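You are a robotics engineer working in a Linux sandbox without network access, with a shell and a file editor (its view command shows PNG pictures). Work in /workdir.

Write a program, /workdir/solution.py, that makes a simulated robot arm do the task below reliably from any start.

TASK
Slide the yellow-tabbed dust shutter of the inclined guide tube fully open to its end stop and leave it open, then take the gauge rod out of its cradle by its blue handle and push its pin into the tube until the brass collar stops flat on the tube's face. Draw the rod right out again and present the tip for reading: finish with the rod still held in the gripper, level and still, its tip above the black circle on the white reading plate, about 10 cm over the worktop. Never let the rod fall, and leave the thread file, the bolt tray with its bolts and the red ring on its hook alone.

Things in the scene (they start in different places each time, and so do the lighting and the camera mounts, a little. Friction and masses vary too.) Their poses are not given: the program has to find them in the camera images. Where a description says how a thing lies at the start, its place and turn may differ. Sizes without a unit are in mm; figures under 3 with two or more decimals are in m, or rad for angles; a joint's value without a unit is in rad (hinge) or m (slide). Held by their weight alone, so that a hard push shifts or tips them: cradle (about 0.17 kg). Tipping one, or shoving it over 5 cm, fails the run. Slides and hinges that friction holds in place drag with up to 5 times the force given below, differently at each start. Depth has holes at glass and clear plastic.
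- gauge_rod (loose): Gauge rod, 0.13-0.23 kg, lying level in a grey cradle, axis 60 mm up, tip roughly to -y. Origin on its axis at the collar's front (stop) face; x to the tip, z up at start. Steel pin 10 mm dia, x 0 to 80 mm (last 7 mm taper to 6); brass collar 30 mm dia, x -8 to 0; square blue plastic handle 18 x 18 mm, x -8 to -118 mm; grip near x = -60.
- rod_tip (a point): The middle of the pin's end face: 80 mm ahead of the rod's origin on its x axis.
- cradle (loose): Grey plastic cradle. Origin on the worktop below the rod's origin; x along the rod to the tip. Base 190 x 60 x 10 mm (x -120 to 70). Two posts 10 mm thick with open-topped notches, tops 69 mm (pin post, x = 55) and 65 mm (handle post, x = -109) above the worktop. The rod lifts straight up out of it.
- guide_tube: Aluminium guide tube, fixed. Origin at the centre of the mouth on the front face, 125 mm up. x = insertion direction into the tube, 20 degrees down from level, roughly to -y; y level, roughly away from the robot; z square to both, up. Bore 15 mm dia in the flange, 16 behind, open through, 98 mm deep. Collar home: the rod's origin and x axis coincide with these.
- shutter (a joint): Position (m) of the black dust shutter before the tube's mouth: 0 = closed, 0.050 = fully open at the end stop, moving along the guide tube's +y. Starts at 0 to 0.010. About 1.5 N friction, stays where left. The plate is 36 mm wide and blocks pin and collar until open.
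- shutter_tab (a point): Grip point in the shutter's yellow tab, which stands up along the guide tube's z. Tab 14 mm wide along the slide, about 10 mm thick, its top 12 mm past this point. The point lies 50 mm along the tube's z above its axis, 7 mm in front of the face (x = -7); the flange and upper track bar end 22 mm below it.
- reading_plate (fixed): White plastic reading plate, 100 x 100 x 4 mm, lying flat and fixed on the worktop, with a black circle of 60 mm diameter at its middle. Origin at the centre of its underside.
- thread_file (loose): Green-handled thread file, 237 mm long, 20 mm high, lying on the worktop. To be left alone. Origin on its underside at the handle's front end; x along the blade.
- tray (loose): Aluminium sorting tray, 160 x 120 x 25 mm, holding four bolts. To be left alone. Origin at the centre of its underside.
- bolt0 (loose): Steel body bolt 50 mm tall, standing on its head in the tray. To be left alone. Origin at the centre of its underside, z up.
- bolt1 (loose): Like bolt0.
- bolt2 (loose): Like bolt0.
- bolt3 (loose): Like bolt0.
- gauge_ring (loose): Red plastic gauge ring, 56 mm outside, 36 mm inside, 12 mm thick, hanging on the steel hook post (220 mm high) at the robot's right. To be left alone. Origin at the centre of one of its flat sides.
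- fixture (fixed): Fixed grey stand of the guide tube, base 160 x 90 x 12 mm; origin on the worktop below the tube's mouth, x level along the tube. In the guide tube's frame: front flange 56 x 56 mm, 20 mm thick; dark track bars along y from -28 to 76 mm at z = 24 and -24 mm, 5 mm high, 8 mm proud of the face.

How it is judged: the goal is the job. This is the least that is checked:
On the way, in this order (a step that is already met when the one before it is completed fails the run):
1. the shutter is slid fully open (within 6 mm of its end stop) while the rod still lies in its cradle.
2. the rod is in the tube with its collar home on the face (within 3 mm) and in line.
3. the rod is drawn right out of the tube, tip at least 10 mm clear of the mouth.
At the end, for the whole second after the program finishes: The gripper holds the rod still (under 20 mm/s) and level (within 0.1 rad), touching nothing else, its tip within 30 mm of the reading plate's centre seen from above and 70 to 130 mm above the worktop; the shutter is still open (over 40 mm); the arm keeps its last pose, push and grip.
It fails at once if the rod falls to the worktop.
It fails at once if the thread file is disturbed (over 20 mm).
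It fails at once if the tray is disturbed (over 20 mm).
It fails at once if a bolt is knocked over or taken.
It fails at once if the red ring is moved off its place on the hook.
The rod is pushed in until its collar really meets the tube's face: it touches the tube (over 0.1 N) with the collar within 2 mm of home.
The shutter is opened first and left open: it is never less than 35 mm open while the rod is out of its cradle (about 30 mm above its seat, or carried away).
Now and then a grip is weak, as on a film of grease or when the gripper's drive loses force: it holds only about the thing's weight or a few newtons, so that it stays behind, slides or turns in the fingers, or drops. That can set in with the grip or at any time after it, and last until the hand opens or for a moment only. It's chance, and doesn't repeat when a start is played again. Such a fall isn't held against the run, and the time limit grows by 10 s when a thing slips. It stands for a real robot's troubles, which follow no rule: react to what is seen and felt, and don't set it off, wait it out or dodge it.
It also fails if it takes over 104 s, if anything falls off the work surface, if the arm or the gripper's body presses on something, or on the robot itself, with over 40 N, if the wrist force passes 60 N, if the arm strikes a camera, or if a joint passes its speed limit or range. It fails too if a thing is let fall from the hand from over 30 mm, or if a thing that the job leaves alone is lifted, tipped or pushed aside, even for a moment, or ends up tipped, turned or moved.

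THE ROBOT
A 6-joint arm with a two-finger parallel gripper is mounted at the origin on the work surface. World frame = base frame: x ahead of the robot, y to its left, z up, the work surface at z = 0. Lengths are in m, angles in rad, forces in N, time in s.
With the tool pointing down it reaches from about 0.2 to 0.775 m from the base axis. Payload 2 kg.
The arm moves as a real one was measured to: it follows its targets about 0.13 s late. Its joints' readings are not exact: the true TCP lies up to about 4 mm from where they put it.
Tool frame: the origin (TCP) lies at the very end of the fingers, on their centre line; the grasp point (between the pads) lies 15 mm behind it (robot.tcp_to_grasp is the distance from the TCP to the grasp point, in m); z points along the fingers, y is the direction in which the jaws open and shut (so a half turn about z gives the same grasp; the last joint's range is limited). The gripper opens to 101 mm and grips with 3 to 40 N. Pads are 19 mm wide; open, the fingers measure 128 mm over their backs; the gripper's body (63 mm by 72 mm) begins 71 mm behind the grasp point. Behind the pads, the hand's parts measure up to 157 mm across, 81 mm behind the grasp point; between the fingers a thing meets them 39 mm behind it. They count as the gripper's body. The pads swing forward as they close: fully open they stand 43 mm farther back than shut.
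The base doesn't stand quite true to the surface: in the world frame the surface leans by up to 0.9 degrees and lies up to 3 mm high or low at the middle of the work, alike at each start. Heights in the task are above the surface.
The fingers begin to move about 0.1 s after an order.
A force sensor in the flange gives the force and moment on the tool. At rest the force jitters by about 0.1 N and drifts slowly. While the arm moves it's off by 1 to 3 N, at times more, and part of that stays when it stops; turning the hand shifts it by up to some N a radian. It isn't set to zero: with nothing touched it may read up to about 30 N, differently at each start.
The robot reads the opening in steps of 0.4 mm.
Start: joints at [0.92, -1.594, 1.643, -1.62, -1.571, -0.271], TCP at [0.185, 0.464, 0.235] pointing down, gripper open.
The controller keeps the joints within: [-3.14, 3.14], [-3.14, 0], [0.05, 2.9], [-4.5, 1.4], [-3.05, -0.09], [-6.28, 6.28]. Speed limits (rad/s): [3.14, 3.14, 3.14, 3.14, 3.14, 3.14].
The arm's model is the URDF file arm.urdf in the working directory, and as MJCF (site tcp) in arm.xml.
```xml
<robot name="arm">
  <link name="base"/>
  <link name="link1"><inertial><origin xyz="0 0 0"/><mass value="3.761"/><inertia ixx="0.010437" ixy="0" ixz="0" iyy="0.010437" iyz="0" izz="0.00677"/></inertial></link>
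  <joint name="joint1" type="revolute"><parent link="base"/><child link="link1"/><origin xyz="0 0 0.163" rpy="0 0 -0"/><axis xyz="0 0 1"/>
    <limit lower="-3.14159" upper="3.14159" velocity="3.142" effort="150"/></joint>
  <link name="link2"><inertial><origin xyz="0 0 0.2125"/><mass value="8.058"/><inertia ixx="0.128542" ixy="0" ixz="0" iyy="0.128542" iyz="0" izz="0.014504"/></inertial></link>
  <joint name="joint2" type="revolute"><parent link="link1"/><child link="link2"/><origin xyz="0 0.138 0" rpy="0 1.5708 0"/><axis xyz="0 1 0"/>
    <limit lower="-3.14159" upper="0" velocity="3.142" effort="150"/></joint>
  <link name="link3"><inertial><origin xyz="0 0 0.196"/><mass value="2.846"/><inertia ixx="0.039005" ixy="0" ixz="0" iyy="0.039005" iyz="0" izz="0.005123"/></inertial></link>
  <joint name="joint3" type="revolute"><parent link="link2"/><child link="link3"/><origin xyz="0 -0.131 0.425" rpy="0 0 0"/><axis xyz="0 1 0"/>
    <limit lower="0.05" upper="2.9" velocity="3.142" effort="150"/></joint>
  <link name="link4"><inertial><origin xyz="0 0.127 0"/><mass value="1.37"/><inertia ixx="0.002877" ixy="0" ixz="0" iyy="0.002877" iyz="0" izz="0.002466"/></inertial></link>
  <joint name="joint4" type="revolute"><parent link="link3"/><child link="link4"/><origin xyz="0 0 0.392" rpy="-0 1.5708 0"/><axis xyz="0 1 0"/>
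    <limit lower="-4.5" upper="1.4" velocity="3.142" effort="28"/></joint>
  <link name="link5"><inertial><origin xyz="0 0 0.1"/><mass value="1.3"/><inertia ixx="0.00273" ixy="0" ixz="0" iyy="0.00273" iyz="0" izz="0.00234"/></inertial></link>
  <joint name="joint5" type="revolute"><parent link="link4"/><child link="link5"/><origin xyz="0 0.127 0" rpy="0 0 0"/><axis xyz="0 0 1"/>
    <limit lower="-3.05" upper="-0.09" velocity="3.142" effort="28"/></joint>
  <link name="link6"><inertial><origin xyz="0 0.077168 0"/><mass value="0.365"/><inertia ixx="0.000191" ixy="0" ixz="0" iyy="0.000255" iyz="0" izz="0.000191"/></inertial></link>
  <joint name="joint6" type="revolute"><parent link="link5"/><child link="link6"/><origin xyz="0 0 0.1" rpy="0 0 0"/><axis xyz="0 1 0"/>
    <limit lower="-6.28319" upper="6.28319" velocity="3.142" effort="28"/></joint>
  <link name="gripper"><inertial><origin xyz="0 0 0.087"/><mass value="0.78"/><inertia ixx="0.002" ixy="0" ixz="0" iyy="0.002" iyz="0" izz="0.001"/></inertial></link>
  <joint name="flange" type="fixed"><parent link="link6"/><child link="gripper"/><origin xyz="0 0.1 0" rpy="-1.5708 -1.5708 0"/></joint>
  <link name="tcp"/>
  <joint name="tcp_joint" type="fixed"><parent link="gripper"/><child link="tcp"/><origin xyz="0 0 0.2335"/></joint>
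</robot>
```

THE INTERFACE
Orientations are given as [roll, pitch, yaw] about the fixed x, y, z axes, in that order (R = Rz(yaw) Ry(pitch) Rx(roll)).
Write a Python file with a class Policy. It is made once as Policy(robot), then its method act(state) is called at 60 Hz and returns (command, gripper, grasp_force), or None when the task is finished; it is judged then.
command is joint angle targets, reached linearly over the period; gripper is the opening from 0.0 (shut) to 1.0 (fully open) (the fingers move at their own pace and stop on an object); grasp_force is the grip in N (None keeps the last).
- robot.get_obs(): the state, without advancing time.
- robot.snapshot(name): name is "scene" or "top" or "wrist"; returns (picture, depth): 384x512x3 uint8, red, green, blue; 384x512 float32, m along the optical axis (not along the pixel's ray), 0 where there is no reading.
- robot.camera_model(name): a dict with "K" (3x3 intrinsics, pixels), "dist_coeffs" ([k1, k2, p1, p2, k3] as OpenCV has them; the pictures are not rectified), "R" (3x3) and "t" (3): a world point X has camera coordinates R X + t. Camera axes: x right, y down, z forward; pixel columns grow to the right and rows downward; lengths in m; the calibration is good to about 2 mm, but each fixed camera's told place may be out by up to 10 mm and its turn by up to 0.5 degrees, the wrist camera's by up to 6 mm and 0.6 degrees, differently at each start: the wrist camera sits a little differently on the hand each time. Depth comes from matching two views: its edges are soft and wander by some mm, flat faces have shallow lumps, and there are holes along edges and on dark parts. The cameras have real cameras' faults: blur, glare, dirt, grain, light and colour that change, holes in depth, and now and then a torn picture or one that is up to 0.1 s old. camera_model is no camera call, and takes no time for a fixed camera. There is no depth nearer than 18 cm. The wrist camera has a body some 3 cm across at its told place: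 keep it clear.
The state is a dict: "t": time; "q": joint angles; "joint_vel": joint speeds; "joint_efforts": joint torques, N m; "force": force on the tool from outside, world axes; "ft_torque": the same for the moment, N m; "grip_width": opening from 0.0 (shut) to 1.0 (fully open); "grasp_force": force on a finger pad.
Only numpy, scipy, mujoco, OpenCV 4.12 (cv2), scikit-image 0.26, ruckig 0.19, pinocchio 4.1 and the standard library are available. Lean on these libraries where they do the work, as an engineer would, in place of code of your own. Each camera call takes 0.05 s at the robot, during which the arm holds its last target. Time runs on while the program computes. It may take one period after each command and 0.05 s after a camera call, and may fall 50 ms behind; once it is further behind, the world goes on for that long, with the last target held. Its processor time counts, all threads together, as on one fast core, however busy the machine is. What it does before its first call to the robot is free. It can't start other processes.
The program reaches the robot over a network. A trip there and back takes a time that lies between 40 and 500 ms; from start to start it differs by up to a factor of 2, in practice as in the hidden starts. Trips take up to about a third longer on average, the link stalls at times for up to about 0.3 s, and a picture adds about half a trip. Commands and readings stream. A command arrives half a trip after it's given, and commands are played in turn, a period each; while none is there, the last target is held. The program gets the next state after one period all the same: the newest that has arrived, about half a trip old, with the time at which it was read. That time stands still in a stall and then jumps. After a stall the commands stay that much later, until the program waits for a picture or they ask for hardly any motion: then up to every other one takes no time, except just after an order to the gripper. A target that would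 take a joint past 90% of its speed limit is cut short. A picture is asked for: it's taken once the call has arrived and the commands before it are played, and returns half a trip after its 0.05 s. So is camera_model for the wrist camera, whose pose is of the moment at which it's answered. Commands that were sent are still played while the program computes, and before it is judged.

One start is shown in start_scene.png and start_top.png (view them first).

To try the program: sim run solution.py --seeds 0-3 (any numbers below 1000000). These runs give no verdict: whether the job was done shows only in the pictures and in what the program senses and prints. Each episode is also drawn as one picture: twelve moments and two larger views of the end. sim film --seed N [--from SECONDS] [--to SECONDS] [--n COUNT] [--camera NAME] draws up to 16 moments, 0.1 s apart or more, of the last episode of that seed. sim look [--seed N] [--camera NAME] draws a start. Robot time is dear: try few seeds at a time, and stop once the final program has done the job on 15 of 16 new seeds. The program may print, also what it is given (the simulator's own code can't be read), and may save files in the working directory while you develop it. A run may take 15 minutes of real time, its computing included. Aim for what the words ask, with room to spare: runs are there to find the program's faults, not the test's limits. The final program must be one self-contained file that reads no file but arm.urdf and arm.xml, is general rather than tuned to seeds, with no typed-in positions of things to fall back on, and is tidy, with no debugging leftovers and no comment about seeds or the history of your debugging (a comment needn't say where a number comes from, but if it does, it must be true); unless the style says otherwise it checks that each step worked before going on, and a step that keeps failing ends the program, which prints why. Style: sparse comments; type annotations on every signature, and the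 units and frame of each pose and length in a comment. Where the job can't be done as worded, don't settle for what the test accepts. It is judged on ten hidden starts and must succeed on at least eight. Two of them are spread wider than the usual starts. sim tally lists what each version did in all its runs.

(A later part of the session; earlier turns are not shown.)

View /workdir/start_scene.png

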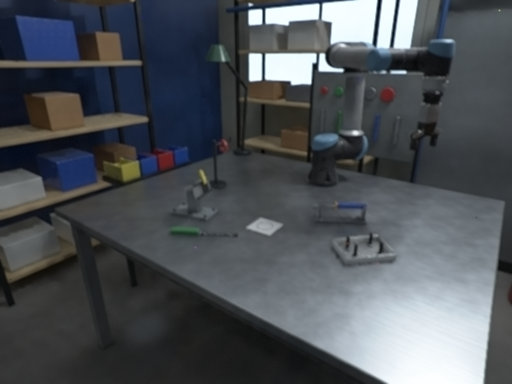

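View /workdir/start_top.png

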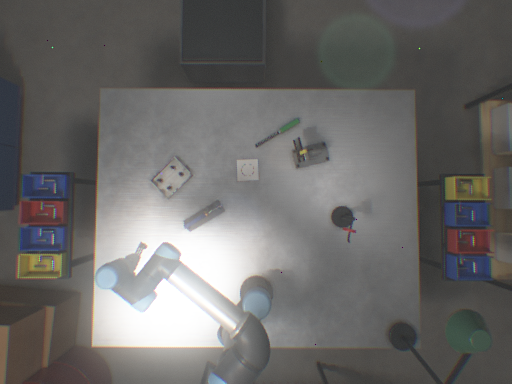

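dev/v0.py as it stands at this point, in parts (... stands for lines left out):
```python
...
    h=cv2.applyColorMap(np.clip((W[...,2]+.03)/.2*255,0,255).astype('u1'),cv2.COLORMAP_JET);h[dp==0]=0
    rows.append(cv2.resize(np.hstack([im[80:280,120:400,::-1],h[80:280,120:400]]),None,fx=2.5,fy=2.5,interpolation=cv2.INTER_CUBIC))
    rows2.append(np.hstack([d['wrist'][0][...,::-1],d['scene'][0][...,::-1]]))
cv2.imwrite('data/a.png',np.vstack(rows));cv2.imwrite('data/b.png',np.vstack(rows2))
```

```bash
cd /workdir; cat > solution.py <<'E'
"""Open the guide tube's shutter, gauge the tube with the rod and present the rod's tip.

Units are m, rad, N and s unless a comment says mm or px. A pose is a 4x4 matrix;
"a <- b" takes coordinates in frame b to frame a. A pose with no frames named is world <- thing.
"""
from __future__ import annotations

from collections.abc import Callable, Generator, Iterator, Sequence
from itertools import product
from pathlib import Path
from typing import Any, NamedTuple

import cv2
import mujoco
import numpy as np
import ruckig
from numpy.linalg import inv, norm
from scipy.optimize import least_squares
from scipy.spatial.transform import Rotation

Array = np.ndarray
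Vector = Array | Sequence[float]
type Steps[T] = Generator[None, None, T]  # yields once per control period

MM = 1e-3
PERIOD = 1 / 60
ARM_XML = Path(__file__).with_name("arm.xml")


def pose(xyz: Vector = (0, 0, 0), rotvec: Vector = (0, 0, 0)) -> Array:
    """Pose from a position (m) and a rotation vector (rad), both in the parent frame."""
    out = np.eye(4)
    out[:3, :3] = cv2.Rodrigues(np.array(rotvec, float))[0]
    out[:3, 3] = xyz
    return out


def apply(frame: Array, points: Vector) -> Array:
    """Points (m) given in a frame, expressed in its parent."""
    return np.asarray(points) @ frame[:3, :3].T + frame[:3, 3]


def difference(start: Array, goal: Array) -> tuple[Array, Array]:
    """Shift (m) and rotation vector (rad) between two poses, in their parent frame."""
    turn = Rotation.from_matrix(goal[:3, :3] @ start[:3, :3].T).as_rotvec()
    return goal[:3, 3] - start[:3, 3], turn


def between(start: Array, shift: Array, turn: Array, share: float) -> Array:
    """The pose that lies a share of the way along a difference() from start."""
    return pose(start[:3, 3] + share * shift, share * turn) @ pose(-start[:3, 3]) @ start


def along(point: Vector, axis: Vector) -> Array:
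    """World pose at a point (m) with x along the axis and y level."""
    x = np.array(axis) / norm(axis)
    y = np.array([-x[1], x[0], 0]) / norm(x[:2])
    out = pose(point)
    out[:3, :3] = np.c_[x, y, np.cross(x, y)]
    return out


def heading(frame: Array) -> float:
    """Yaw (rad, world) of a pose's x axis."""
    return float(np.arctan2(frame[1, 0], frame[0, 0]))


def hand(lean: float) -> Array:
    """Thing <- tool rotation: fingers down the thing's z, swung by lean (rad) towards its x."""
    return pose(rotvec=(0, -lean, 0)) @ pose(rotvec=(np.pi, 0, 0))


def raised(frame: Array, height: float) -> Array:
    """A world pose moved up by height (m)."""
    return pose((0, 0, height)) @ frame


TUBE_ON_WORKTOP = pose((0, 0, 0.125), (0, np.radians(20), 0))  # fixture <- tube
SHUTTER_TRAVEL = 0.050  # m along the tube's y
TAB_GRIP = np.array([-0.007, 0.0, 0.053])  # m, tube frame, shutter closed
PIN_LENGTH = 0.080  # m
TIP = np.array([PIN_LENGTH, 0.0, 0.0])  # m, rod frame
HANDLE_GRIP = -0.055  # m along the rod's x
ROD_LEAN = 0.62  # rad; leaning the hand brings the whole pin into the wrist camera's view
READING_HEIGHT = 0.100  # m above the worktop
OVERHEAD = 0.27  # m, world z that clears the fixture and the hook post
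FULL_OPENING = 0.101  # m between the pads
READY_OPENING = 0.042  # m between the pads
FINGERTIP_ROW = 205  # px; the hand hides the wrist picture below this row


class Setback(Exception):
    """A step did not work; it may be tried again."""


class Failure(Exception):
    """The job cannot go on."""


# ---------------------------------------------------------------- perception


class View:
    """A rectified picture with depth. base: world <- carrier; mount: carrier <- camera."""

    def __init__(self, picture: Array, depth: Array, model: dict[str, Array],
                 base: Array, mount: Array) -> None:
        self.base, self.mount = base, mount
        self.focal, self.centre = np.diag(model["K"])[:2], model["K"][:2, 2]  # px
        maps = cv2.initUndistortRectifyMap(model["K"], model["dist_coeffs"], None, model["K"],
                                           depth.shape[::-1], cv2.CV_32FC1)
        rgb = cv2.remap(picture, *maps, cv2.INTER_LINEAR, borderMode=cv2.BORDER_REPLICATE)
        depth = cv2.remap(depth, *maps, cv2.INTER_NEAREST)
        rows, columns = np.indices(depth.shape)
        self.points = self.rays(np.dstack([columns, rows])) * depth[..., None]  # m, camera frame
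        self.valid = depth > 0
        spread = cv2.dilate(depth, None) - cv2.erode(np.where(self.valid, depth, 9), None)
        self.smooth = self.valid & (spread < 0.03 * depth)

        sample = rgb[:FINGERTIP_ROW:4, ::4].reshape(-1, 3) + 1.0
        sample = sample[sample.max(1) <= max(245, np.percentile(sample.max(1), 20))]
        light = np.median(sample / sample.mean(1, keepdims=True), axis=0)
        red, green, blue = cv2.split(rgb / light.astype(np.float32))
        self.grey = (red + green + blue) / 3
        self.tints = {"blue": (blue - np.maximum(red, green)) / (self.grey + 15),
                      "yellow": ((red + green) / 2 - blue) / (self.grey + 15),
                      "dark": -self.grey / np.float32(np.median(sample))}

    @property
    def camera(self) -> Array:
        """World <- camera."""
        return self.base @ self.mount

    def rays(self, pixels: Array) -> Array:
        """Camera-frame rays of unit depth through pixels (column, row)."""
        flat = (pixels - self.centre) / self.focal
        return np.concatenate([flat, np.ones_like(flat[..., :1])], axis=-1)

    def pixels(self, points: Array) -> Array:
        """Pixels (column, row) of camera-frame points (m)."""
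        return points[..., :2] / np.maximum(points[..., 2:], 0.02) * self.focal + self.centre

    def read(self, image: Array, points: Array) -> Array:
        """An image's values at a 2D array of world points (m); 0 outside the picture."""
        pixels = self.pixels(apply(inv(self.camera), points)).astype(np.float32)
        return cv2.remap(image, pixels, None, cv2.INTER_LINEAR)

    def cloud(self, mask: Array) -> Array:
        """World points (m) of the masked pixels."""
        return apply(self.camera, self.points[mask])


class Part(NamedTuple):
    """A box, or a cylinder along x, by its extents in mm in the thing's frame."""

    x: tuple[float, float]
    y: tuple[float, float]
    z: tuple[float, float]
    cylinder: bool = False
    tint: str = ""  # the colour that sets off its outline
    slides: bool = False  # moves along y with the shutter


class Shape:
    """A thing's model for ray casting. on_worktop: worktop <- thing, if it is fixed there."""

    def __init__(self, parts: list[Part], on_worktop: Array | None = None) -> None:
        self.parts, self.on_worktop = parts, on_worktop
        self.slides = np.array([part.slides for part in parts])
        self.vertices: list[Array] = []  # m, thing frame
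        spec = mujoco.MjSpec()
        for part in parts:
            low, high = np.array([part.x, part.y, part.z]).T * MM
            middle, half = (low + high) / 2, (high - low) / 2
            if part.cylinder:
                spec.worldbody.add_geom(type=mujoco.mjtGeom.mjGEOM_CYLINDER, pos=middle,
                                        size=[half[1], half[0], 0], quat=[1, 0, 1, 0])
                angles = np.arange(24) * np.pi / 12
                unit = [(end, np.cos(a), np.sin(a)) for end in (-1, 1) for a in angles]
            else:
                spec.worldbody.add_geom(type=mujoco.mjtGeom.mjGEOM_BOX, pos=middle, size=half)
                unit = list(product((-1, 1), repeat=3))
            self.vertices.append(middle + half * unit)
        self.model = spec.compile()
        self.data = mujoco.MjData(self.model)
        mujoco.mj_forward(self.model, self.data)

    def cast(self, eye: Array, rays: Array, slide: float) -> tuple[Array, Array, Array]:
        """Part index (-1: none), hit point (m) and normal of each ray, in the thing's frame."""
        self.data.geom_xpos[:] = self.model.geom_pos + np.outer(self.slides, (0, slide, 0))
        count = len(rays)
        index, reach, normals = np.zeros(count, np.int32), np.zeros(count), np.zeros(3 * count)
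        if count:
            mujoco.mj_multiRay(self.model, self.data, eye.copy(), rays.ravel(), None, True, -1,
                               index, reach, normals, count, 10.0)
        return index, eye + rays * reach[:, None], normals.reshape(-1, 3)


TUBE = Shape([
    Part((0, 20), (-28, 28), (-28, 28)),  # flange
    Part((1.2, 4), (28, 76), (-26.5, 26.5)),  # plate behind the track
    Part((20, 98), (-14, 14), (-14, 14), cylinder=True),
    Part((-8, 0), (-28, 76), (21.5, 26.5), tint="dark"),
    Part((-8, 0), (-28, 76), (-26.5, -21.5), tint="dark"),
    Part((-6.3, -1), (-18, 18), (-21.5, 21.5), tint="dark", slides=True),
    Part((-12, -2), (-7, 7), (30, 62), tint="yellow", slides=True),
    Part((-12, -8), (-7, 7), (12, 30), tint="yellow", slides=True),
], TUBE_ON_WORKTOP)
ROD = Shape([
    Part((-118, -8), (-9, 9), (-9, 9), tint="blue"),
    Part((-8, 0), (-15, 15), (-15, 15), cylinder=True, tint="yellow"),
    Part((0, 75), (-5, 5), (-5, 5), cylinder=True),
])


class Matches:
    """Pairs a shape's faces with depth points and its outlines with colour edges.

    placed: camera <- thing; slide and gate (largest depth mismatch) in m; reach in px.
    """

    def __init__(self, shape: Shape, view: View, placed: Array, slide: float,
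                 gate: float, reach: float) -> None:
        self.view = view
        self._match_faces(shape, placed, slide, gate)
        self._match_outlines(shape, placed, slide, reach)

    def _match_faces(self, shape: Shape, placed: Array, slide: float, gate: float) -> None:
        view, back = self.view, inv(placed)
        vertices = np.vstack(shape.vertices)
        pixels = view.pixels(apply(placed, vertices)).clip(0, 1000).astype(int)
        (left, top), (right, bottom) = pixels.min(0), pixels.max(0) + 1
        window = np.s_[top:bottom, left:right]
        seen = view.points[window][view.smooth[window]]
        local = apply(back, seen)
        near = ((local > vertices.min(0) - gate) & (local < vertices.max(0) + gate)).all(1)
        near = np.flatnonzero(near)[::near.sum() // 1200 + 1]
        seen, local = seen[near], local[near]
        rays = local - back[:3, 3]
        rays /= norm(rays, axis=1, keepdims=True)
        index, hits, normals = shape.cast(back[:3, 3], rays, slide)
        good = (index >= 0) & (norm(hits - local, axis=1) < gate) & ((normals * rays).sum(1) < -0.3)
        seen, normals, slides = seen[good], normals[good], shape.slides[index[good]]
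        offsets = (hits[good] * normals).sum(1) - slides * slide * normals[:, 1]
        # Depth errors come in lumps, so a surface counts as a few dozen readings at most.
        weights = np.full(len(seen), np.sqrt(80 / max(len(seen), 200)))
        self.face_count = len(seen)
        faces = np.c_[seen, normals, offsets, slides, weights]
        if shape.on_worktop is not None:
            seen = view.points[::9, ::9][view.smooth[::9, ::9]]
            x, y, z = apply(shape.on_worktop @ back, seen).T
            radius = np.hypot(x - 0.04, y)
            seen = seen[(abs(z) < gate) & (radius > 0.1) & (radius < 0.3)]
            plane = [*shape.on_worktop[2, :3], -shape.on_worktop[2, 3], 0,
                     np.sqrt(28 / max(len(seen), 200))]
            faces = np.vstack([faces, np.c_[seen, np.tile(plane, (len(seen), 1))]])
        self.seen, self.normals = faces[:, :3], faces[:, 3:6]
        self.offsets, self.face_slides, self.face_weights = faces[:, 6:].T

    def _match_outlines(self, shape: Shape, placed: Array, slide: float, reach: float) -> None:
        view, back = self.view, inv(placed)
        steps = np.arange(-reach - 1, reach + 1.1, 0.5)  # px across the outline
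        found = [np.zeros((0, 8))]
        for number, part in enumerate(shape.parts):
            if not part.tint:
                continue
            shift = np.array([0, slide * part.slides, 0])
            points, across = self._outline(shape.vertices[number] + shift, placed)
            pixels = view.pixels(apply(placed, points))
            inner, outer = (shape.cast(back[:3, 3], view.rays(pixels + k * across) @ placed[:3, :3],
                                       slide)[0] for k in (-1, 3))
            alike = np.array([other.tint == part.tint for other in shape.parts] + [False])
            framed = ((pixels > 3) & (pixels < (view.grey.shape[1] - 4, FINGERTIP_ROW))).all(1)
            shown = (inner == number) & ~alike[outer] & framed
            if not shown.any():
                continue
            points, across, pixels = points[shown], across[shown], pixels[shown]
            lines = (pixels[:, None] + steps[:, None] * across[:, None]).astype(np.float32)
            profile = cv2.remap(view.tints[part.tint], lines, None, cv2.INTER_LINEAR,
                                borderMode=cv2.BORDER_REPLICATE)
            drop, places = profile[:, :-4] - profile[:, 4:], steps[2:-2]
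            peak, strength = places[drop.argmax(1)], drop.max(1)
            weight = (drop - strength[:, None] / 2).clip(0) * (abs(places - peak[:, None]) < 2.1)
            offset = weight @ places / (weight.sum(1) + 1e-9)
            rows = np.c_[points - shift, pixels + offset[:, None] * across, across,
                         np.full(len(points), part.slides)]
            found.append(rows[(strength > 0.08) & (abs(peak) < reach)])
        rims = np.vstack(found)
        self.rim, self.edge, self.across = rims[:, :3], rims[:, 3:5], rims[:, 5:7]
        self.rim_slides = rims[:, 7]

    def _outline(self, vertices: Array, placed: Array) -> tuple[Array, Array]:
        """Points (m, thing frame) on a convex part's outline and outward picture normals."""
        pixels = self.view.pixels(apply(placed, vertices))
        hull = cv2.convexHull(pixels.astype(np.float32), returnPoints=False).ravel()
        points, normals = [], []
        for a, b in zip(hull, np.roll(hull, -1)):
            side = pixels[b] - pixels[a]
            count = min(int(norm(side) / 2.5) + 1, 24)
            points.append(np.linspace(vertices[a], vertices[b], 2 * count + 1)[1::2])
            normals.append(np.tile((side[1], -side[0]), (count, 1)) / (norm(side) + 1e-9))
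        return np.vstack(points), np.vstack(normals)

    def errors(self, placed: Array, slide: float) -> Array:
        """Face errors (mm), then outline errors (px), for camera <- thing and slide (m)."""
        faces = (apply(inv(placed), self.seen) * self.normals).sum(1) - self.offsets
        faces -= self.face_slides * slide * self.normals[:, 1]
        rim = apply(placed, self.rim + np.outer(self.rim_slides, (0, slide, 0)))
        return np.r_[faces / MM, ((self.view.pixels(rim) - self.edge) * self.across).sum(1)]

    @property
    def weights(self) -> Array:
        return np.r_[self.face_weights, np.full(len(self.rim), 0.8)]


class Fit(NamedTuple):
    pose: Array  # world <- thing
    slide: float  # m, shutter position
    matches: Matches
    faces: int  # depth points that agree
    edges: int  # outline points that agree


def solve(errors: Callable[[Array], Array], weights: Array, prior: Array,
          start: Array, tolerance: float) -> Array:
    """Robust least squares; prior holds each unknown's standard deviation about zero."""
    def residuals(scaled: Array) -> Array:
        return np.r_[errors(scaled * prior) * robust, scaled]

    values = start
    for _ in range(2):
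        robust = weights / np.hypot(1, errors(values) / tolerance)
        values = prior * least_squares(residuals, values / prior, method="lm", ftol=1e-3).x
    return values


def fit(shape: Shape, view: View, guess: Array, slide: float, prior: Vector) -> Fit:
    """Refine a world pose and a slide (m); prior: xyz (m), turn (rad), both thing frame, slide."""
    placed, x = inv(view.camera) @ guess, np.zeros(7)

    def errors(change: Array) -> Array:
        return matches.errors(placed @ pose(change[:3], change[3:6]), slide + change[6])

    for gate, reach in ((14, 9), (9, 7), (6, 4), (4, 3), (4, 3)):  # mm, px
        matches = Matches(shape, view, placed @ pose(x[:3], x[3:6]), slide + x[6], gate * MM, reach)
        x = solve(errors, matches.weights, np.array(prior), x, gate / 4)
    agree = abs(errors(x)) < 1.5
    return Fit(guess @ pose(x[:3], x[3:6]), slide + x[6], matches,
               int(agree[:matches.face_count].sum()), int(agree[len(matches.seen):].sum()))


def fit_tube(view: View, guess: Array, slide: float) -> Fit | None:
    """Fit the guide tube from a guess of its world pose and the shutter's position (m)."""
    result = fit(TUBE, view, guess, slide, (0.01, 0.01, 0.01, 0.03, 0.03, 0.1, 0.005))
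    agreed = result.edges > max(50, 0.65 * len(result.matches.rim))
    return result if agreed and result.faces > 200 else None


def fit_rod(view: View, guess: Array) -> Fit | None:
    """Fit the rod from a guess of its world pose."""
    result = fit(ROD, view, guess, 0.0, (0.01, 0.01, 0.01, 0.1, 0.1, 0.1, 1e-3))
    agreed = result.edges > max(25, 0.6 * len(result.matches.rim))
    return result if agreed and result.faces > 100 else None


def calibrate(fits: list[Fit]) -> tuple[Array, Array]:
    """The tube's world pose and the tool <- camera mount that agree best with all views."""
    last = fits[-1]
    told = last.matches.view.mount

    def errors(x: Array) -> Array:
        tube, mount = last.pose @ pose(x[:3], x[3:6]), told @ pose(x[6:9], x[9:])
        return np.concatenate([f.matches.errors(inv(f.matches.view.base @ mount) @ tube, f.slide)
                               for f in fits])

    weights = np.concatenate([f.matches.weights for f in fits])
    x = np.zeros(12)
    for tolerance in (10.0, 2.0):
        x = solve(errors, weights, np.repeat((0.02, 0.03, 0.002, 0.004), 3), x, tolerance)
    return last.pose @ pose(x[:3], x[3:6]), told @ pose(x[6:9], x[9:])


def on_bench(points: Array) -> Array:
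    """Which world points (m) lie in the arm's working sector, clear of its base."""
    radius = np.hypot(points[..., 0], points[..., 1])
    return (points[..., 0] > 0.1) & (radius > 0.22) & (radius < 0.85) & (points[..., 2] > -0.04)


def spot_tube(view: View, centre: Vector, span: float, cell: float) -> Array | None:
    """Rough world pose of the tube from its footprint, within span (m) of centre (world xy)."""
    corner = np.array(centre) - span
    points = view.cloud(view.valid)
    points = points[(abs(points[:, :2] - centre) < span).all(1) & on_bench(points)]
    heights = np.full((int(2 * span / cell) + 1,) * 2, -1.0)
    np.maximum.at(heights, tuple(((points[:, :2] - corner) / cell).astype(int).T), points[:, 2])
    tall = np.select([heights < -0.5, (heights > 0.08) & (heights < 0.21)], [-0.2, 1], -1)
    half = int(0.12 / cell)
    grid = np.dstack(np.mgrid[-half:half + 1, -half:half + 1]) * cell
    best, found = 0.7, None
    for yaw in np.radians(np.arange(-156, -23, 4)):
        x, y = np.moveaxis(grid @ pose(rotvec=(0, 0, yaw))[:2, :2], -1, 0)
        foot = (((abs(x) < 0.017) & (y > -0.028) & (y < 0.076))
                | ((x > 0) & (x < 0.028) & (abs(y) < 0.028))
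                | ((x > 0) & (x < 0.095) & (abs(y) < 0.014))).astype(np.float32)
        rim = cv2.dilate(foot, None, iterations=int(0.016 / cell)) - foot
        score = cv2.filter2D(tall.astype(np.float32), -1, foot / foot.sum() - rim / rim.sum())
        if score.max() > best:
            place = corner + cell * (np.array(np.unravel_index(score.argmax(), score.shape)) + 0.5)
            best, found = score.max(), pose((*place, 0), (0, 0, yaw)) @ TUBE_ON_WORKTOP
    return found


def spot_blue(view: View) -> list[Array]:
    """World points (m) of the bluest low places in a fixed camera's view, best first."""
    points = apply(view.camera, view.points)
    usable = view.valid & on_bench(points) & (points[..., 2] < 0.2)
    score = cv2.GaussianBlur(view.tints["blue"] * usable, (0, 0), 2) * usable
    places = []
    while len(places) < 2 and score.max() > 0.015:
        places.append(points.reshape(-1, 3)[score.argmax()])
        score[norm(points - places[-1], axis=2) < 0.15] = 0
    return places


def spot_rod(view: View, near: Array, radius: float) -> Array | None:
    """Rough world pose of the rod from its colours, within radius (m) of a world point."""
    close = view.valid & (norm(view.points - apply(inv(view.camera), near), axis=2) < radius)
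    blue = cv2.GaussianBlur(view.tints["blue"], (0, 0), 1) * close
    mask = blue > max(0.1, 0.45 * np.sort(blue[close])[-100:].mean()) if close.any() else close
    count, labels, stats, _ = cv2.connectedComponentsWithStats(mask.astype(np.uint8))
    if count < 2:
        return None
    points = view.cloud((labels == 1 + stats[1:, cv2.CC_STAT_AREA].argmax()) & view.smooth)
    if len(points) < 80:
        return None
    line = cv2.fitLine(points.astype(np.float32), cv2.DIST_L1, 0, 1e-4, 1e-3).ravel()
    axis, middle = line[:3].astype(float), points.mean(0)
    facing = view.camera[:3, 3] - middle
    facing -= axis * (facing @ axis)
    facing /= norm(facing)
    places = np.arange(-0.11, 0.11, 0.001)  # m along the handle
    band = np.outer(np.linspace(-0.008, 0.008, 5), np.cross(axis, facing)) + 0.005 * facing
    brass = view.read(view.tints["yellow"], middle + places[:, None, None] * axis + band).min(1)
    brass = np.convolve(brass, np.ones(7) / 7, "same")
    if brass.max() < 0.1:
        return None
    collar = places[brass.argmax()]
    return along(middle - 0.009 * facing + (collar + np.sign(collar) * 0.005) * axis,
                 np.sign(collar) * axis)


def spot_plate(view: View, worktop: Array) -> tuple[float, Array]:
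    """Best match (-1 to 1) to the plate's circle, and its centre (m, world) on the worktop."""
    cell = 0.002  # m
    x, y = np.mgrid[0.1:0.9:cell, -0.6:0.6:cell]
    z = worktop[2, 3] - ((x - worktop[0, 3]) * worktop[0, 2] + (y - worktop[1, 3]) * worktop[1, 2])
    ground = np.dstack([x, y, z])
    flat = view.read(cv2.GaussianBlur(view.grey, (0, 0), 0.7), raised(np.eye(4), 0.004)[:3, 3] + ground)
    radius = np.hypot(*np.mgrid[-18:19, -18:19]) * cell
    ring = -np.exp(-0.5 * ((radius - 0.030) / 0.0018) ** 2).astype(np.float32)
    grain = np.random.default_rng(0).standard_normal(flat.shape, np.float32)  # blank areas score 0
    score = cv2.matchTemplate(flat + grain, ring, cv2.TM_CCOEFF_NORMED)
    row, column = np.unravel_index(score.argmax(), score.shape)
    return float(score.max()), ground[row + 18, column + 18]


def hand_clearance(tool: Array, opening: float, obstacles: Array) -> float:
    """Distance (m) from the hand at a world pose and opening (m) to world points (m)."""
    local = apply(inv(tool), obstacles)
    local[:, 1] = abs(local[:, 1])
    jaw = opening / 2
    boxes = np.array([  # m, tool frame, lower and upper corners
        [(-0.010, jaw, -0.045), (0.010, jaw + 0.014, 0.0)],  # finger
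        [(-0.018, 0.0, -0.120), (0.018, jaw + 0.034, -0.045)],  # linkage
        [(-0.040, 0.0, -0.300), (0.040, 0.040, -0.086)],  # body
        [(0.0, 0.0, -0.200), (0.105, 0.045, -0.155)],  # camera
    ])
    gaps = np.maximum(boxes[:, :1] - local, local - boxes[:, 1:]).clip(0)
    return float(norm(gaps, axis=2).min(initial=1.0))


def rod_distance(rod: Array, points: Array) -> Array:
    """Distances (m) of world points from the axis of the rod at a world pose."""
    local = apply(inv(rod), points)
    local[:, 0] -= local[:, 0].clip(-0.118, PIN_LENGTH)
    return norm(local, axis=1)


# ---------------------------------------------------------------- motion


class Arm:
    """Straight-line tool motion and the gripper. Poses are world <- tool."""

    def __init__(self) -> None:
        self.model = mujoco.MjModel.from_xml_path(str(ARM_XML))
        self.data = mujoco.MjData(self.model)
        self.state: dict[str, Any] = {}
        self.target = np.zeros(6)  # rad
        self.opening = FULL_OPENING  # m, as ordered
        self.squeeze = 20.0  # N
        self.loaded = False
        self.forces: list[Array] = []  # N, world, the latest few readings

    def update(self, state: dict[str, Any]) -> None:
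        if not self.state:
            self.target = np.array(state["q"])
        self.state = state
        self.forces = [*self.forces[-3:], np.array(state["force"])]

    @property
    def tool(self) -> Array:
        return self.forward(self.target)

    @property
    def force(self) -> Array:
        return np.mean(self.forces, axis=0)

    @property
    def width(self) -> float:
        """Measured opening (m)."""
        return self.state["grip_width"] * FULL_OPENING

    def forward(self, joints: Array) -> Array:
        self.data.qpos[:] = joints
        mujoco.mj_kinematics(self.model, self.data)
        out = pose(self.data.site_xpos[0])
        out[:3, :3] = self.data.site_xmat[0].reshape(3, 3)
        return out

    def inverse(self, goal: Array) -> Array | None:
        """Joints (rad) near the present target for a pose, or None if it is out of reach."""
        joints, jacobian = self.target.copy(), np.zeros((6, 6))
        for _ in range(60):
            error = np.concatenate(difference(self.forward(joints), goal))
            if abs(error).max() < 1e-6:
                low, high = self.model.jnt_range.T
                margin = np.array([0.1, 0.1, 0.25, 0.1, 0.15, 0.1])
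                return joints if ((joints > low + margin) & (joints < high - margin)).all() else None
            mujoco.mj_comPos(self.model, self.data)
            mujoco.mj_jacSite(self.model, self.data, jacobian[:3], jacobian[3:], 0)
            step = np.linalg.solve(jacobian.T @ jacobian + 1e-6 * np.eye(6), jacobian.T @ error)
            joints += step * min(1.0, 0.3 / abs(step).max())
        return None

    def move(self, goal: Array, speed: float = 0.45, limit: float = 30.0) -> Steps[bool]:
        """Go to goal at up to speed (m/s); False if the force changed by limit (N) on the way."""
        if self.inverse(goal) is None:
            raise Setback("the pose is out of reach")
        start, bias = self.tool, self.force
        shift, turn = difference(start, goal)
        length, angle = max(norm(shift), 1e-4), max(norm(turn), 1e-4)
        pace = 0.6 if self.loaded else 1.0
        request, profile = ruckig.InputParameter(1), ruckig.Trajectory(1)
        request.current_position, request.target_position = [0.0], [1.0]
        request.max_velocity = [min(speed / length, pace * 1.7 / angle)]
        request.max_acceleration = [pace * min(1.2 / length, 4.5 / angle)]
        request.max_jerk = [pace * min(8.0 / length, 30.0 / angle)]
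        ruckig.Ruckig(1).calculate(request, profile)
        for time in np.arange(PERIOD, profile.duration + PERIOD, PERIOD):
            joints = self.inverse(between(start, shift, turn, profile.at_time(time)[0][0]))
            if joints is None:
                raise Setback("the path leaves the arm's reach")
            step = joints - self.target
            parts = int(abs(step).max() / (2.4 * PERIOD)) + 1
            for _ in range(parts):
                self.target = self.target + step / parts
                yield from self.wait(PERIOD)
            if norm(self.force - bias) > limit:
                return False
        return True

    def go(self, goal: Array, speed: float = 0.45, limit: float = 30.0) -> Steps[None]:
        """A move that must meet nothing; if it does, retreat to where that was first felt."""
        start = self.tool
        if not (yield from self.move(goal, speed, limit)):
            felt = self.forward(self.state["q"])
            shift, turn = difference(felt, start)
            yield from self.move(between(felt, shift, turn, 0.01 / max(norm(shift), 0.01)),
                                 0.1, np.inf)
            raise Setback("the hand met something")

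    def wait(self, seconds: float) -> Steps[None]:
        for _ in range(round(seconds / PERIOD)):
            yield
            if self.loaded and self.width < 0.011:
                raise Setback("the rod has left the fingers")

    def settle(self) -> Steps[None]:
        """Wait until the readings show the arm at rest on its target."""
        calm = 0
        for _ in range(90):
            yield from self.wait(PERIOD)
            there = abs(self.state["q"] - self.target).max() < 0.004
            calm = calm + 1 if there and abs(self.state["joint_vel"]).max() < 0.012 else 0
            if calm >= 4:
                return

    def jaws(self, opening: float, squeeze: float) -> Steps[None]:
        """Order an opening (m) and a force (N) and wait for the fingers to stop."""
        self.opening, self.squeeze, self.loaded = opening, squeeze, False
        start = since = self.state["t"]
        width = self.width
        while self.state["t"] < max(start + 0.7, since + 0.2) and self.state["t"] < start + 3:
            yield
            if abs(self.width - width) > 0.0005:
                width, since = self.width, self.state["t"]


# ---------------------------------------------------------------- the job


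class Policy:
    def __init__(self, robot: Any) -> None:
        self.robot = robot
        self.arm = Arm()
        self.pads = pose((0, 0, -robot.tcp_to_grasp))  # tool <- grasp point
        self.wrist: dict[str, Array] = {}
        self.mount = np.eye(4)  # tool <- wrist camera
        self.tube = np.eye(4)  # world <- tube
        self.slide = 0.005  # m, shutter position
        self.rod_places: list[Array] = []  # m, world, where to look for the rod
        self.held: Array | None = None  # tool <- rod
        self.slipped = False
        self.gauged = False
        self.plate = np.zeros(3)  # m, world
        self.plate_score = 0.0
        self.steps = self.job()

    def act(self, state: dict[str, Any]) -> tuple[Array, float, float] | None:
        self.arm.update(state)
        try:
            next(self.steps)
        except StopIteration:
            return None
        except (Failure, Setback) as reason:
            print(f"Stopped: {reason}")
            return None
        return self.arm.target, self.arm.opening / FULL_OPENING, self.arm.squeeze

    def job(self) -> Steps[None]:
        yield from self.persist("finding the tube", self.survey, 3)
        yield from self.persist("opening the shutter", self.open_shutter, 4)
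        yield from self.persist("gauging and presenting", self.use_rod, 7)
        print("Done: the tube is gauged and the tip is presented.")

    def persist(self, name: str, step: Callable[[], Steps[None]], tries: int) -> Steps[None]:
        for _ in range(tries):
            try:
                return (yield from step())
            except Setback as reason:
                print(f"{self.arm.state['t']:.1f} s, {name}: {reason}")
        raise Failure(f"{name} failed {tries} times")

    @property
    def worktop(self) -> Array:
        """World <- worktop, with its origin under the tube's mouth."""
        return self.tube @ inv(TUBE_ON_WORKTOP)

    def rod_grip(self, place: float = HANDLE_GRIP, lean: float = ROD_LEAN) -> Array:
        """Rod <- tool for a grip at place (m along the rod's x) with the hand leaning (rad)."""
        return pose((place, 0, 0)) @ hand(lean) @ inv(self.pads)

    def depth_in_tube(self, rod: Array) -> float:
        """How far (m) the tip of the rod at a world pose is in the bore; -1 if off its line."""
        tip = apply(inv(self.tube) @ rod, TIP)
        return tip[0] if norm(tip[1:]) < 0.012 and rod[:3, 0] @ self.tube[:3, 0] > 0.9 else -1.0

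    # ---- looking

    def fixed_view(self, name: str) -> View:
        model = self.robot.camera_model(name)
        return View(*self.robot.snapshot(name), model, camera_pose(model), np.eye(4))

    def look(self) -> Steps[View]:
        yield from self.arm.settle()
        picture, depth = self.robot.snapshot("wrist")
        tool = self.arm.forward(self.robot.get_obs()["q"])
        return View(picture, depth, self.wrist, tool, self.mount)

    def look_at(self, point: Array, yaw: float, lean: float, distance: float) -> Steps[View]:
        """Look at a world point from a distance (m), with the hand at a yaw and a lean (rad)."""
        tool = pose(rotvec=(0, 0, yaw)) @ hand(lean)
        above_fingers = apply(self.mount, (0, -0.24 * distance, 0.97 * distance))
        tool[:3, 3] = point - apply(tool, above_fingers)
        for _ in range(8):
            if self.arm.inverse(tool) is not None:
                break
            tool[:2, 3] *= 0.95
        yield from self.travel(tool)
        return (yield from self.look())

    def note_plate(self, view: View) -> None:
        score, centre = spot_plate(view, self.worktop)
        if score > self.plate_score:
            self.plate_score, self.plate = score, centre

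    def survey(self) -> Steps[None]:
        """Find the tube, and calibrate the wrist camera's mount on it from three sides."""
        if not self.wrist:
            self.wrist = self.robot.camera_model("wrist")
            self.mount = inv(self.arm.tool) @ camera_pose(self.wrist)
        for name in ("top", "scene", "top"):
            overview = self.fixed_view(name)
            rough = spot_tube(overview, (0.45, 0.0), 0.55, 0.005)
            if rough is not None:
                break
        else:
            raise Setback("no guide tube is seen from the fixed cameras")
        self.tube, self.rod_places = rough, spot_blue(overview)
        fits = []
        for turn, lean in ((3.0, -0.2), (1.5, 0.0), (0.0, 0.6)):
            view = yield from self.look_at(self.tube[:3, 3], heading(self.tube) + turn, lean, 0.33)
            for retake in (False, True):
                if retake:
                    view = yield from self.look()
                rough = spot_tube(view, self.tube[:2, 3], 0.16, 0.003)
                if rough is not None and (result := fit_tube(view, rough, self.slide)):
                    fits.append(result)
                    self.tube, self.slide = result.pose, result.slide
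                    break
        if len(fits) < 2:
            raise Setback("the wrist camera does not make out the guide tube")
        self.tube, self.mount = calibrate(fits)
        for result in fits:
            result.matches.view.mount = self.mount
            self.note_plate(result.matches.view)

    def sight_tube(self) -> Steps[None]:
        """Measure tube and shutter with the hand turned as for insertion, so its errors cancel."""
        grip = self.rod_grip() if self.held is None else inv(self.held)
        yield from self.travel(self.tube @ pose(np.array([0.005, -0.025, 0.065]) - TIP) @ grip)
        for _ in range(3):
            view = yield from self.look()
            slides = np.arange(0, SHUTTER_TRAVEL + MM / 2, MM)
            tab = TAB_GRIP + np.array([[(-0.005, s + y, z - 0.03) for y, z in
                                        product((-0.006, 0, 0.006), (0, 0.01))] for s in slides])
            slide = slides[view.read(view.tints["yellow"], apply(self.tube, tab)).sum(1).argmax()]
            if result := fit_tube(view, self.tube, slide):
                self.tube, self.slide = result.pose, result.slide
                return
        raise Setback("the guide tube is not recognised")

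    def find_plate(self) -> Steps[None]:
        for bearing in (0.2, -0.4, 0.8):
            if self.plate_score > 0.6:
                return
            point = apply(pose(rotvec=(0, 0, bearing)), (0.55, 0, 0))
            self.note_plate((yield from self.look_at(point, heading(self.tube), 0.2, 0.55)))
        if self.plate_score <= 0.6:
            raise Failure("the reading plate is not found")

    def rod_hints(self) -> Iterator[Array]:
        """World points (m) worth searching for the rod."""
        yield from self.rod_places[:1]
        for name in ("top", "scene"):
            yield from spot_blue(self.fixed_view(name))

    def find_rod(self) -> Steps[Fit]:
        for point in self.rod_hints():
            view = yield from self.look_at(point, heading(self.tube), 0.25, 0.38)
            self.note_plate(view)
            rough = spot_rod(view, point, 0.3)
            if rough is not None and (result := fit_rod(view, rough)):
                self.rod_places = [apply(result.pose, (HANDLE_GRIP, 0, 0))]
                return result
        raise Setback("the rod is not found")

    def see_rod(self, expected: Array) -> Steps[Array | None]:
        """World pose of the rod, seen from here at or near its expected world pose."""
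        for _ in range(2):
            view = yield from self.look()
            rough = spot_rod(view, expected[:3, 3], 0.12)
            guesses = [expected]
            if rough is not None and norm(apply(rough, TIP) - apply(expected, TIP)) > 0.008:
                guesses.append(rough)
            results = [result for guess in guesses if (result := fit_rod(view, guess))]
            if results:
                rod = max(results, key=lambda result: result.edges + result.faces / 10).pose
                return inv(view.base) @ rod
        return None

    def check_grip(self) -> Steps[bool]:
        """Measure the rod in the hand; True if it has stayed put since the last time."""
        before = self.held
        seen = yield from self.see_rod(self.arm.tool @ before)
        if seen is None:
            raise Setback("the rod is not seen in the fingers")
        # The flat pads keep the handle square to the jaws.
        pitch = np.arctan2(seen[2, 0], seen[0, 0])
        self.held = pose(seen[:3, 3]) @ inv(hand(pitch))
        moved = max(norm(apply(self.held, p) - apply(before, p)) for p in (TIP, (0, 0, 0)))
        return bool(moved < 0.004)

    def steady_grip(self) -> Steps[bool]:
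        """Like check_grip, but if the rod has moved, also see that it has come to rest."""
        if (yield from self.check_grip()):
            return True
        self.slipped = True
        print(f"{self.arm.state['t']:.1f} s: the rod has shifted in the fingers")
        if not (yield from self.check_grip()):
            raise Setback("the rod keeps sliding in the fingers")
        return False

    # ---- moving

    def clear_of_fixture(self, tool: Array) -> bool:
        grid = np.mgrid[-0.012:0.1:0.016, -0.028:0.077:0.013, -0.112:0.063:0.014].reshape(3, -1).T
        x, y, z = grid.T
        solid = ((z < 0.029) & ((y < 0.029) | ((x < 0.01) & (z > -0.03)))) | (
            (x < 0) & (z > 0) & (abs(y - self.slide) < 0.01))
        points = apply(self.tube, grid[solid])
        if self.held is not None and rod_distance(tool @ self.held, points).min() < 0.015:
            return False
        return hand_clearance(tool, self.arm.opening, points) > 0.012

    def travel(self, goal: Array) -> Steps[None]:
        """Take the hand to a world pose, over the top if the straight way is not free."""
        start = self.arm.tool
        shift, turn = difference(start, goal)
        low = min(start[2, 3], goal[2, 3]) < 0.085 and norm(shift[:2]) > 0.03
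        if low or not all(self.clear_of_fixture(between(start, shift, turn, share))
                          for share in np.linspace(0.05, 0.95, 19)):
            for end in (start, goal):
                yield from self.arm.go(raised(end, max(OVERHEAD - end[2, 3], 0)))
        yield from self.arm.go(goal)

    def at_depth(self, depth: float) -> Array:
        """World <- tool that puts the held rod's tip depth (m) into the bore, on its axis."""
        return self.tube @ pose((depth - PIN_LENGTH, 0, 0)) @ inv(self.held)

    # ---- shutter

    def open_shutter(self) -> Steps[None]:
        arm = self.arm

        def at_tab(slide: float, lift: float = 0.0) -> Array:
            """World <- tool at the tab for a shutter position (m), lifted (m) along the tube's z."""
            return self.tube @ pose(TAB_GRIP + (0, slide, lift)) @ hand(0.0) @ inv(self.pads)

        start = self.slide + 0.0005
        arm.opening = READY_OPENING
        yield from self.travel(at_tab(start, 0.055))
        yield from arm.go(at_tab(start), 0.06, 12.0)
        yield from arm.jaws(0.0, 15.0)
        gripped = 0.009 < arm.width < 0.018
        if gripped:
            yield from arm.move(at_tab(max(start, SHUTTER_TRAVEL - 0.003)), 0.035, 22.0)
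            yield from arm.settle()
            yield from arm.move(at_tab(SHUTTER_TRAVEL + 0.003), 0.003, 6.0)
        yield from arm.jaws(0.030, 15.0)
        yield from arm.go(arm.tool @ pose((0, 0, -0.055)), 0.2)
        arm.opening = READY_OPENING
        yield from self.sight_tube()
        if self.slide < SHUTTER_TRAVEL - 0.002:
            raise Setback(f"the shutter is only {self.slide / MM:.0f} mm open")

    # ---- rod

    def use_rod(self) -> Steps[None]:
        arm = self.arm
        if self.held is not None and arm.width < 0.011:
            self.rod_places = [apply(arm.tool @ self.held, (0, 0, 0))]
            if self.depth_in_tube(arm.tool @ self.held) < 0:
                self.rod_places[0][2] = 0.02
            self.held, arm.loaded = None, False
        if self.held is None:
            yield from self.fetch_rod()
        if not self.gauged:
            yield from self.insert()
        if self.depth_in_tube(arm.tool @ self.held) > 0:
            yield from self.withdraw()
        yield from self.present()

    def choose_grip(self, rod: Array, obstacles: Array) -> tuple[Array, float]:
        """Rod <- tool and an opening (m) that keep the hand off the worktop and world points."""
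        best: tuple[float, Array, float] | None = None
        for lean, place, opening in product((ROD_LEAN, 0.45, 0.25), (HANDLE_GRIP, -0.04, -0.08),
                                            (READY_OPENING, 0.03)):
            tool = rod @ self.rod_grip(place, lean)
            lowest = apply(inv(self.worktop) @ tool, [(-0.01, 0, 0), (0.01, 0, 0)])[:, 2].min()
            tool = raised(tool, max(0.004 - lowest, 0))
            if self.arm.inverse(tool) is None or norm(apply(tool, (0, 0, -0.3))[:2]) < 0.22:
                continue
            room = min(hand_clearance(tool @ pose((0, 0, -back)), opening, obstacles)
                       for back in (0, 0.03, 0.06))
            if best is None or room > best[0]:
                best = room, inv(rod) @ tool, opening
            if room > 0.006:
                break
        if best is None or best[0] < 0.001:
            raise Setback("there is no room to grip the rod")
        return best[1:]

    def fetch_rod(self) -> Steps[None]:
        """Find the rod, in its cradle or wherever a slip has left it, and take it."""
        arm = self.arm
        if arm.tool[2, 3] < 0.2:
            yield from arm.go(raised(arm.tool, 0.06), 0.2)
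        arm.opening = 0.06
        found = yield from self.find_rod()
        yield from self.find_plate()
        rod = along(found.pose[:3, 3], found.pose[:3, 0])
        points = found.matches.view.cloud(found.matches.view.smooth)[::3]
        obstacles = points[(apply(inv(self.worktop), points)[:, 2] > 0.008)
                           & (rod_distance(rod, points) > 0.02)
                           & (norm(points - rod[:3, 3], axis=1) < 0.3)]
        grip, arm.opening = self.choose_grip(rod, obstacles)
        yield from self.travel(rod @ grip @ pose((0, 0, -0.06)))
        yield from self.grasp(rod, grip)
        if self.depth_in_tube(arm.tool @ self.held) > 0:
            return
        rest = arm.tool
        yield from arm.go(raised(rest, 0.012), 0.05)
        if not (yield from self.check_grip()):
            yield from arm.move(rest, 0.03, 10.0)
            yield from self.let_go()
            raise Setback("the rod did not come up with the hand")
        yield from arm.go(raised(rest, max(0.13 - rest[2, 3], 0.03)), 0.2)

    def grasp(self, rod: Array, grip: Array) -> Steps[None]:
        """Sight the rod near its world pose once more and close on it with grip (rod <- tool)."""
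        arm = self.arm
        seen = yield from self.see_rod(rod)
        if seen is None:
            raise Setback("the rod is not where it was seen")
        rod = arm.tool @ seen
        rod = along(rod[:3, 3], rod[:3, 0])
        yield from arm.go(rod @ grip @ pose((0, 0, -0.008)), 0.08, 12.0)
        yield from arm.go(rod @ grip, 0.015, 12.0)
        yield from arm.jaws(0.0, 40.0)
        if not 0.014 < arm.width < 0.021:
            yield from self.let_go()
            raise Setback("the fingers did not close on the handle")
        self.held, self.slipped, arm.loaded = inv(grip), False, True
        yield from self.check_grip()

    def let_go(self) -> Steps[None]:
        self.held = None
        yield from self.arm.jaws(READY_OPENING, 20.0)

    def regrip_in_tube(self) -> Steps[None]:
        """Renew a slipping grip while the tube carries the rod."""
        rod = self.arm.tool @ self.held
        self.rod_places = [rod[:3, 3]]
        yield from self.let_go()
        yield from self.grasp(rod, self.rod_grip())

    def enter(self) -> Steps[None]:
        """Line the rod up before the mouth and ease its tip in."""
        arm = self.arm
        yield from self.travel(self.at_depth(-0.035))
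        if not (yield from self.steady_grip()) or not self.sighted:
            yield from self.sight_tube()
            yield from self.travel(self.at_depth(-0.035))
            yield from self.steady_grip()
        if self.slide < SHUTTER_TRAVEL - 0.01:
            raise Failure("the shutter has been knocked shut")
        self.sighted = False
        yield from arm.go(self.at_depth(-0.004), 0.06, 8.0)
        yield from arm.go(self.at_depth(0.012), 0.008, 6.0)

    def insert(self) -> Steps[None]:
        arm = self.arm
        if self.depth_in_tube(arm.tool @ self.held) < 0.008:
            yield from self.enter()
        for _ in range(3):
            if not (yield from arm.move(self.at_depth(PIN_LENGTH - 0.004), 0.03, 12.0)):
                yield from arm.move(self.at_depth(-0.02), 0.05, np.inf)
                raise Setback("the pin binds in the bore")
            yield from arm.settle()
            bias = arm.force
            yield from arm.move(self.at_depth(PIN_LENGTH + 0.004), 0.003, 4.0)
            stayed = yield from self.check_grip()
            push = (bias - arm.force) @ self.tube[:3, 0]
            gap = PIN_LENGTH - self.depth_in_tube(arm.forward(arm.state["q"]) @ self.held)
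            self.gauged = bool(push > 3.0 and abs(gap) < 0.0025)
            if self.gauged:
                yield from arm.move(arm.tool @ self.held @ pose((-0.002, 0, 0)) @ inv(self.held),
                                    0.02, np.inf)
            if (self.slipped or not stayed or not self.gauged) and gap < 0.03:
                yield from self.regrip_in_tube()
            if self.gauged:
                return
        raise Setback("the collar does not meet the face")

    def withdraw(self) -> Steps[None]:
        arm = self.arm
        yield from arm.go(self.at_depth(0.045), 0.06)
        if not (yield from self.check_grip()):
            yield from arm.move(self.at_depth(PIN_LENGTH - 0.005), 0.04, 12.0)
            yield from self.regrip_in_tube()
            raise Setback("the rod lagged behind the hand")
        yield from arm.go(self.at_depth(-0.035), 0.1)
        yield from self.steady_grip()
        if self.depth_in_tube(arm.tool @ self.held) > -0.015:
            raise Setback("the rod is not clear of the tube")

    def reading_pose(self) -> Array:
        """World <- tool with the rod level and its tip over the circle."""
        for turn in (0.0, 0.4, -0.4, 0.8, -0.8, 1.3, -1.3):
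            tip = pose(self.plate + (0, 0, READING_HEIGHT), (0, 0, heading(self.tube) + turn))
            tool = tip @ pose(-TIP) @ inv(self.held)
            if self.clear_of_fixture(tool) and self.arm.inverse(tool) is not None:
                return tool
        raise Setback("there is no room to present the rod")

    def present(self) -> Steps[None]:
        for _ in range(3):
            yield from self.travel(self.reading_pose())
            if (yield from self.check_grip()):
                return
        raise Setback("the rod does not stay level")


def camera_pose(model: dict[str, Array]) -> Array:
    """World <- camera from a camera model."""
    return inv(np.vstack([np.c_[model["R"], model["t"]], (0, 0, 0, 1)]))
E
sed -i 's/        self.slipped = False$/        self.sighted = True\n        self.slipped = False/' solution.py
cat > dev/t2.py <<'E'
import sys,pickle,time,glob;sys.path.insert(0,'.')
from solution import *
np.set_printoptions(precision=2,suppress=True,linewidth=170)
A=Arm()
def mk(v,mount=None):
    im,dp,c,q=v[:4];cam=camera_pose(c);b=A.forward(q);return View(im,dp,c,b,inv(b)@cam if mount is None else mount)
def show(W): return np.r_[W[:3,3]*1e3,Rotation.from_matrix(W[:3,:3]).as_euler('xyz',True)]
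def overlay(f,size=200,z=2.5):
    m=f.matches;view=m.view;T=inv(view.camera)@f.pose
    px=view.pixels(apply(T,m.rim+np.outer(m.rim_slides,[0,f.slide,0])));c=(px.mean(0)-[size/2,size*.6]).clip(0,[512-size,384-size]).astype(int)
    im=cv2.cvtColor(cv2.resize(view.grey[c[1]:c[1]+size,c[0]:c[0]+size].clip(0,255).astype('u1'),None,fx=z,fy=z,interpolation=cv2.INTER_CUBIC),cv2.COLOR_GRAY2BGR)
    for a,b in zip(px,m.edge):
        cv2.circle(im,tuple(((b-c+.5)*z).astype(int)),1,(0,255,0),-1);cv2.circle(im,tuple(((a-c+.5)*z).astype(int)),1,(0,0,255),-1)
    ex=[(x,y,0) for x in np.linspace(0,.073,12) for y in(-.005,.005)]+[(.08,.003,0),(.08,-.003,0)] if len(m.seen)==m.face_count else [(0,.0075*np.cos(a),.0075*np.sin(a)) for a in np.linspace(0,6.28,16)]
    for a in view.pixels(apply(T,ex)):cv2.circle(im,tuple(((a-c+.5)*z).astype(int)),1,(0,255,255),-1)
    return im
if __name__=='__main__':
  for f in glob.glob('data/p0_*'):
    d=pickle.load(open(f,'rb'))
    for k in('top','scene'):
        v=mk((*d[k],d['q']));t=time.time();r=spot_tube(v,(.45,0),.55,.005);print(k,None if r is None else show(r),np.array(spot_blue(v)).ravel(),time.time()-t)
  rows=[]
  for f in ['90','211']:
    V,_=pickle.load(open(f'data/p1_{f}.pkl','rb'))
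    W=spot_tube(mk(V['top']),(.45,0),.55,.005);fits=[]
    for k in ['f0','f1','f2','f3','f4','f5']:
        t=time.time();v=mk(V[k]);r=fit_tube(v,spot_tube(v,W[:2,3],.16,.003),.005);print(k,show(r.pose),r.slide*1e3,r.faces,r.edges,len(r.matches.rim),time.time()-t);fits.append(r)
    for sub in (fits,fits[1::2],[fits[0],fits[2],fits[5]]):
        t=time.time();W,M=calibrate(sub);print(show(W),show(inv(v.mount)@M),time.time()-t)
    for k in V:
        if k in('top','scene','is'):continue
        t=time.time();s,c=spot_plate(mk(V[k],M),W@inv(TUBE_ON_WORKTOP));print(k,round(s,2),c*1e3,round(time.time()-t,3))
    row=[]
    for k in ['r0','r1','r2','r3','r4','i0']:
        v=mk(V[k],M);t=time.time();g=spot_rod(v,v.base[:3,3] if k!='r0' else spot_blue(mk(V['top']))[0],.2);r=fit_rod(v,g)
        print(k,show(g),show(r.pose),show(inv(v.base)@r.pose),r.faces,r.edges,len(r.matches.rim),round(time.time()-t,2));row.append(overlay(r))
    rows+=[np.hstack(row[:3]),np.hstack(row[3:])]
  cv2.imwrite('data/a.png',np.vstack(rows))
E
OMP_NUM_THREADS=1 python dev/t2.py
```

```text
top [ 482.5 -207.5  125.     0.    20.  -104. ] [ 0.46  0.36  0.06  0.37 -0.48  0.02] 0.10069990158081055
scene [ 472.5 -192.5  125.     0.    20.  -108. ] [0.46 0.32 0.06 0.33 0.27 0.  ] 0.09234023094177246
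top [ 462.5  -82.5  125.     0.    20.  -108. ] [ 0.38  0.3   0.08  0.46 -0.43  0.02] 0.09490442276000977
scene None [0.35 0.3  0.06 0.18 0.29 0.01] 0.09180855751037598
top [447.5 -42.5 125.    0.   20.  -76. ] [ 0.33  0.39  0.07  0.35 -0.45 -0.  ] 0.08986496925354004
scene None [0.37 0.32 0.05 0.23 0.28 0.01] 0.09142422676086426
top [ 572.5 -217.5  125.     0.    20.   -92. ] [ 0.33  0.32  0.07  0.41 -0.43  0.02] 0.09255838394165039
scene None [ 0.34  0.32  0.05  0.18  0.25 -0.  ] 0.09242367744445801
f0 [ 464.28  -87.98  125.61    0.26   20.62 -103.31] 8.042135341065812 784 142 150 0.11621427536010742
f1 [ 463.45  -85.67  125.65   -0.04   20.5  -103.67] 8.827667579273738 949 173 187 0.12437033653259277
f2 [ 459.69  -84.24  125.25    0.45   21.31 -103.18] 8.78461327598844 1018 124 139 0.12102794647216797
f3 [ 462.81  -79.76  124.97    1.18   21.16 -103.14] 7.8626124249356 853 99 110 0.12142086029052734
f4 [ 461.7   -79.29  122.35    0.74   21.18 -102.79] 8.345653295156886 1061 165 176 0.12619233131408691
f5 [ 459.98  -79.59  119.83    0.34   20.97 -103.12] 8.482681539184014 1088 186 203 0.13207054138183594
[ 462.31  -83.63  121.44    0.68   20.83 -103.5 ] [-3.03 -3.32  1.68  0.27  0.2   0.75] 0.12364411354064941
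[ 461.95  -83.92  121.01    0.59   20.83 -103.41] [-3.54 -3.61  1.76  0.23  0.31  0.64] 0.06832098960876465
[ 462.45  -83.01  123.02    0.62   20.87 -103.37] [-3.55 -3.3   0.06  0.28  0.22  0.55] 0.06975865364074707
start 0.32 [468.   362.     3.55] 0.053
f0 0.24 [ 468.   -134.     -2.56] 0.031
f1 0.22 [ 408.   -258.     -4.89] 0.025
f2 0.23 [426.   -94.    -2.63] 0.029
f3 0.79 [580.   178.     2.79] 0.027
f4 0.27 [ 516.   -140.     -1.99] 0.03
f5 0.26 [ 402.  -244.    -4.8] 0.025
r0 0.33 [562.   350.     4.67] 0.025
r1 0.29 [384.   280.     1.41] 0.032
r2 0.28 [382.   284.     1.44] 0.027
r3 0.29 [460.   362.     3.44] 0.031
r4 0.75 [576.   180.     2.76] 0.028
i0 0.23 [622.  174.    3.3] 0.033
r0 [384.94 273.19  60.27   0.    -0.17 -61.71] [384.56 273.61  59.91   0.85   0.28 -61.48] [  77.11  -17.96  189.77 -173.62  -10.33  -29.03] 898 88 96 0.07
r1 [382.87 272.74  59.26   0.     0.44 -63.5 ] [383.3  273.47  59.2    4.08   0.4  -61.6 ] [  46.16    2.84   82.08 -176.57  -37.63    1.06] 913 81 84 0.07
Traceback (most recent call last):
  File "/workdir/dev/t2.py", line 35, in <module>
    v=mk(V[k],M);t=time.time();g=spot_rod(v,v.base[:3,3] if k!='r0' else spot_blue(mk(V['top']))[0],.2);r=fit_rod(v,g)
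                                                                                                          ~~~~~~~^^^^^
  File "/workdir/solution.py", line 361, in fit_rod
    result = fit(ROD, view, guess, 0.0, (0.01, 0.01, 0.01, 0.1, 0.1, 0.1, 1e-3))
  File "/workdir/solution.py", line 339, in fit
    placed, x = inv(view.camera) @ guess, np.zeros(7)
                ~~~~~~~~~~~~~~~~~^~~~~~~
ValueError: matmul: Input operand 1 does not have enough dimensions (has 0, gufunc core with signature (n?,k),(k,m?)->(n?,m?) requires 1)
```

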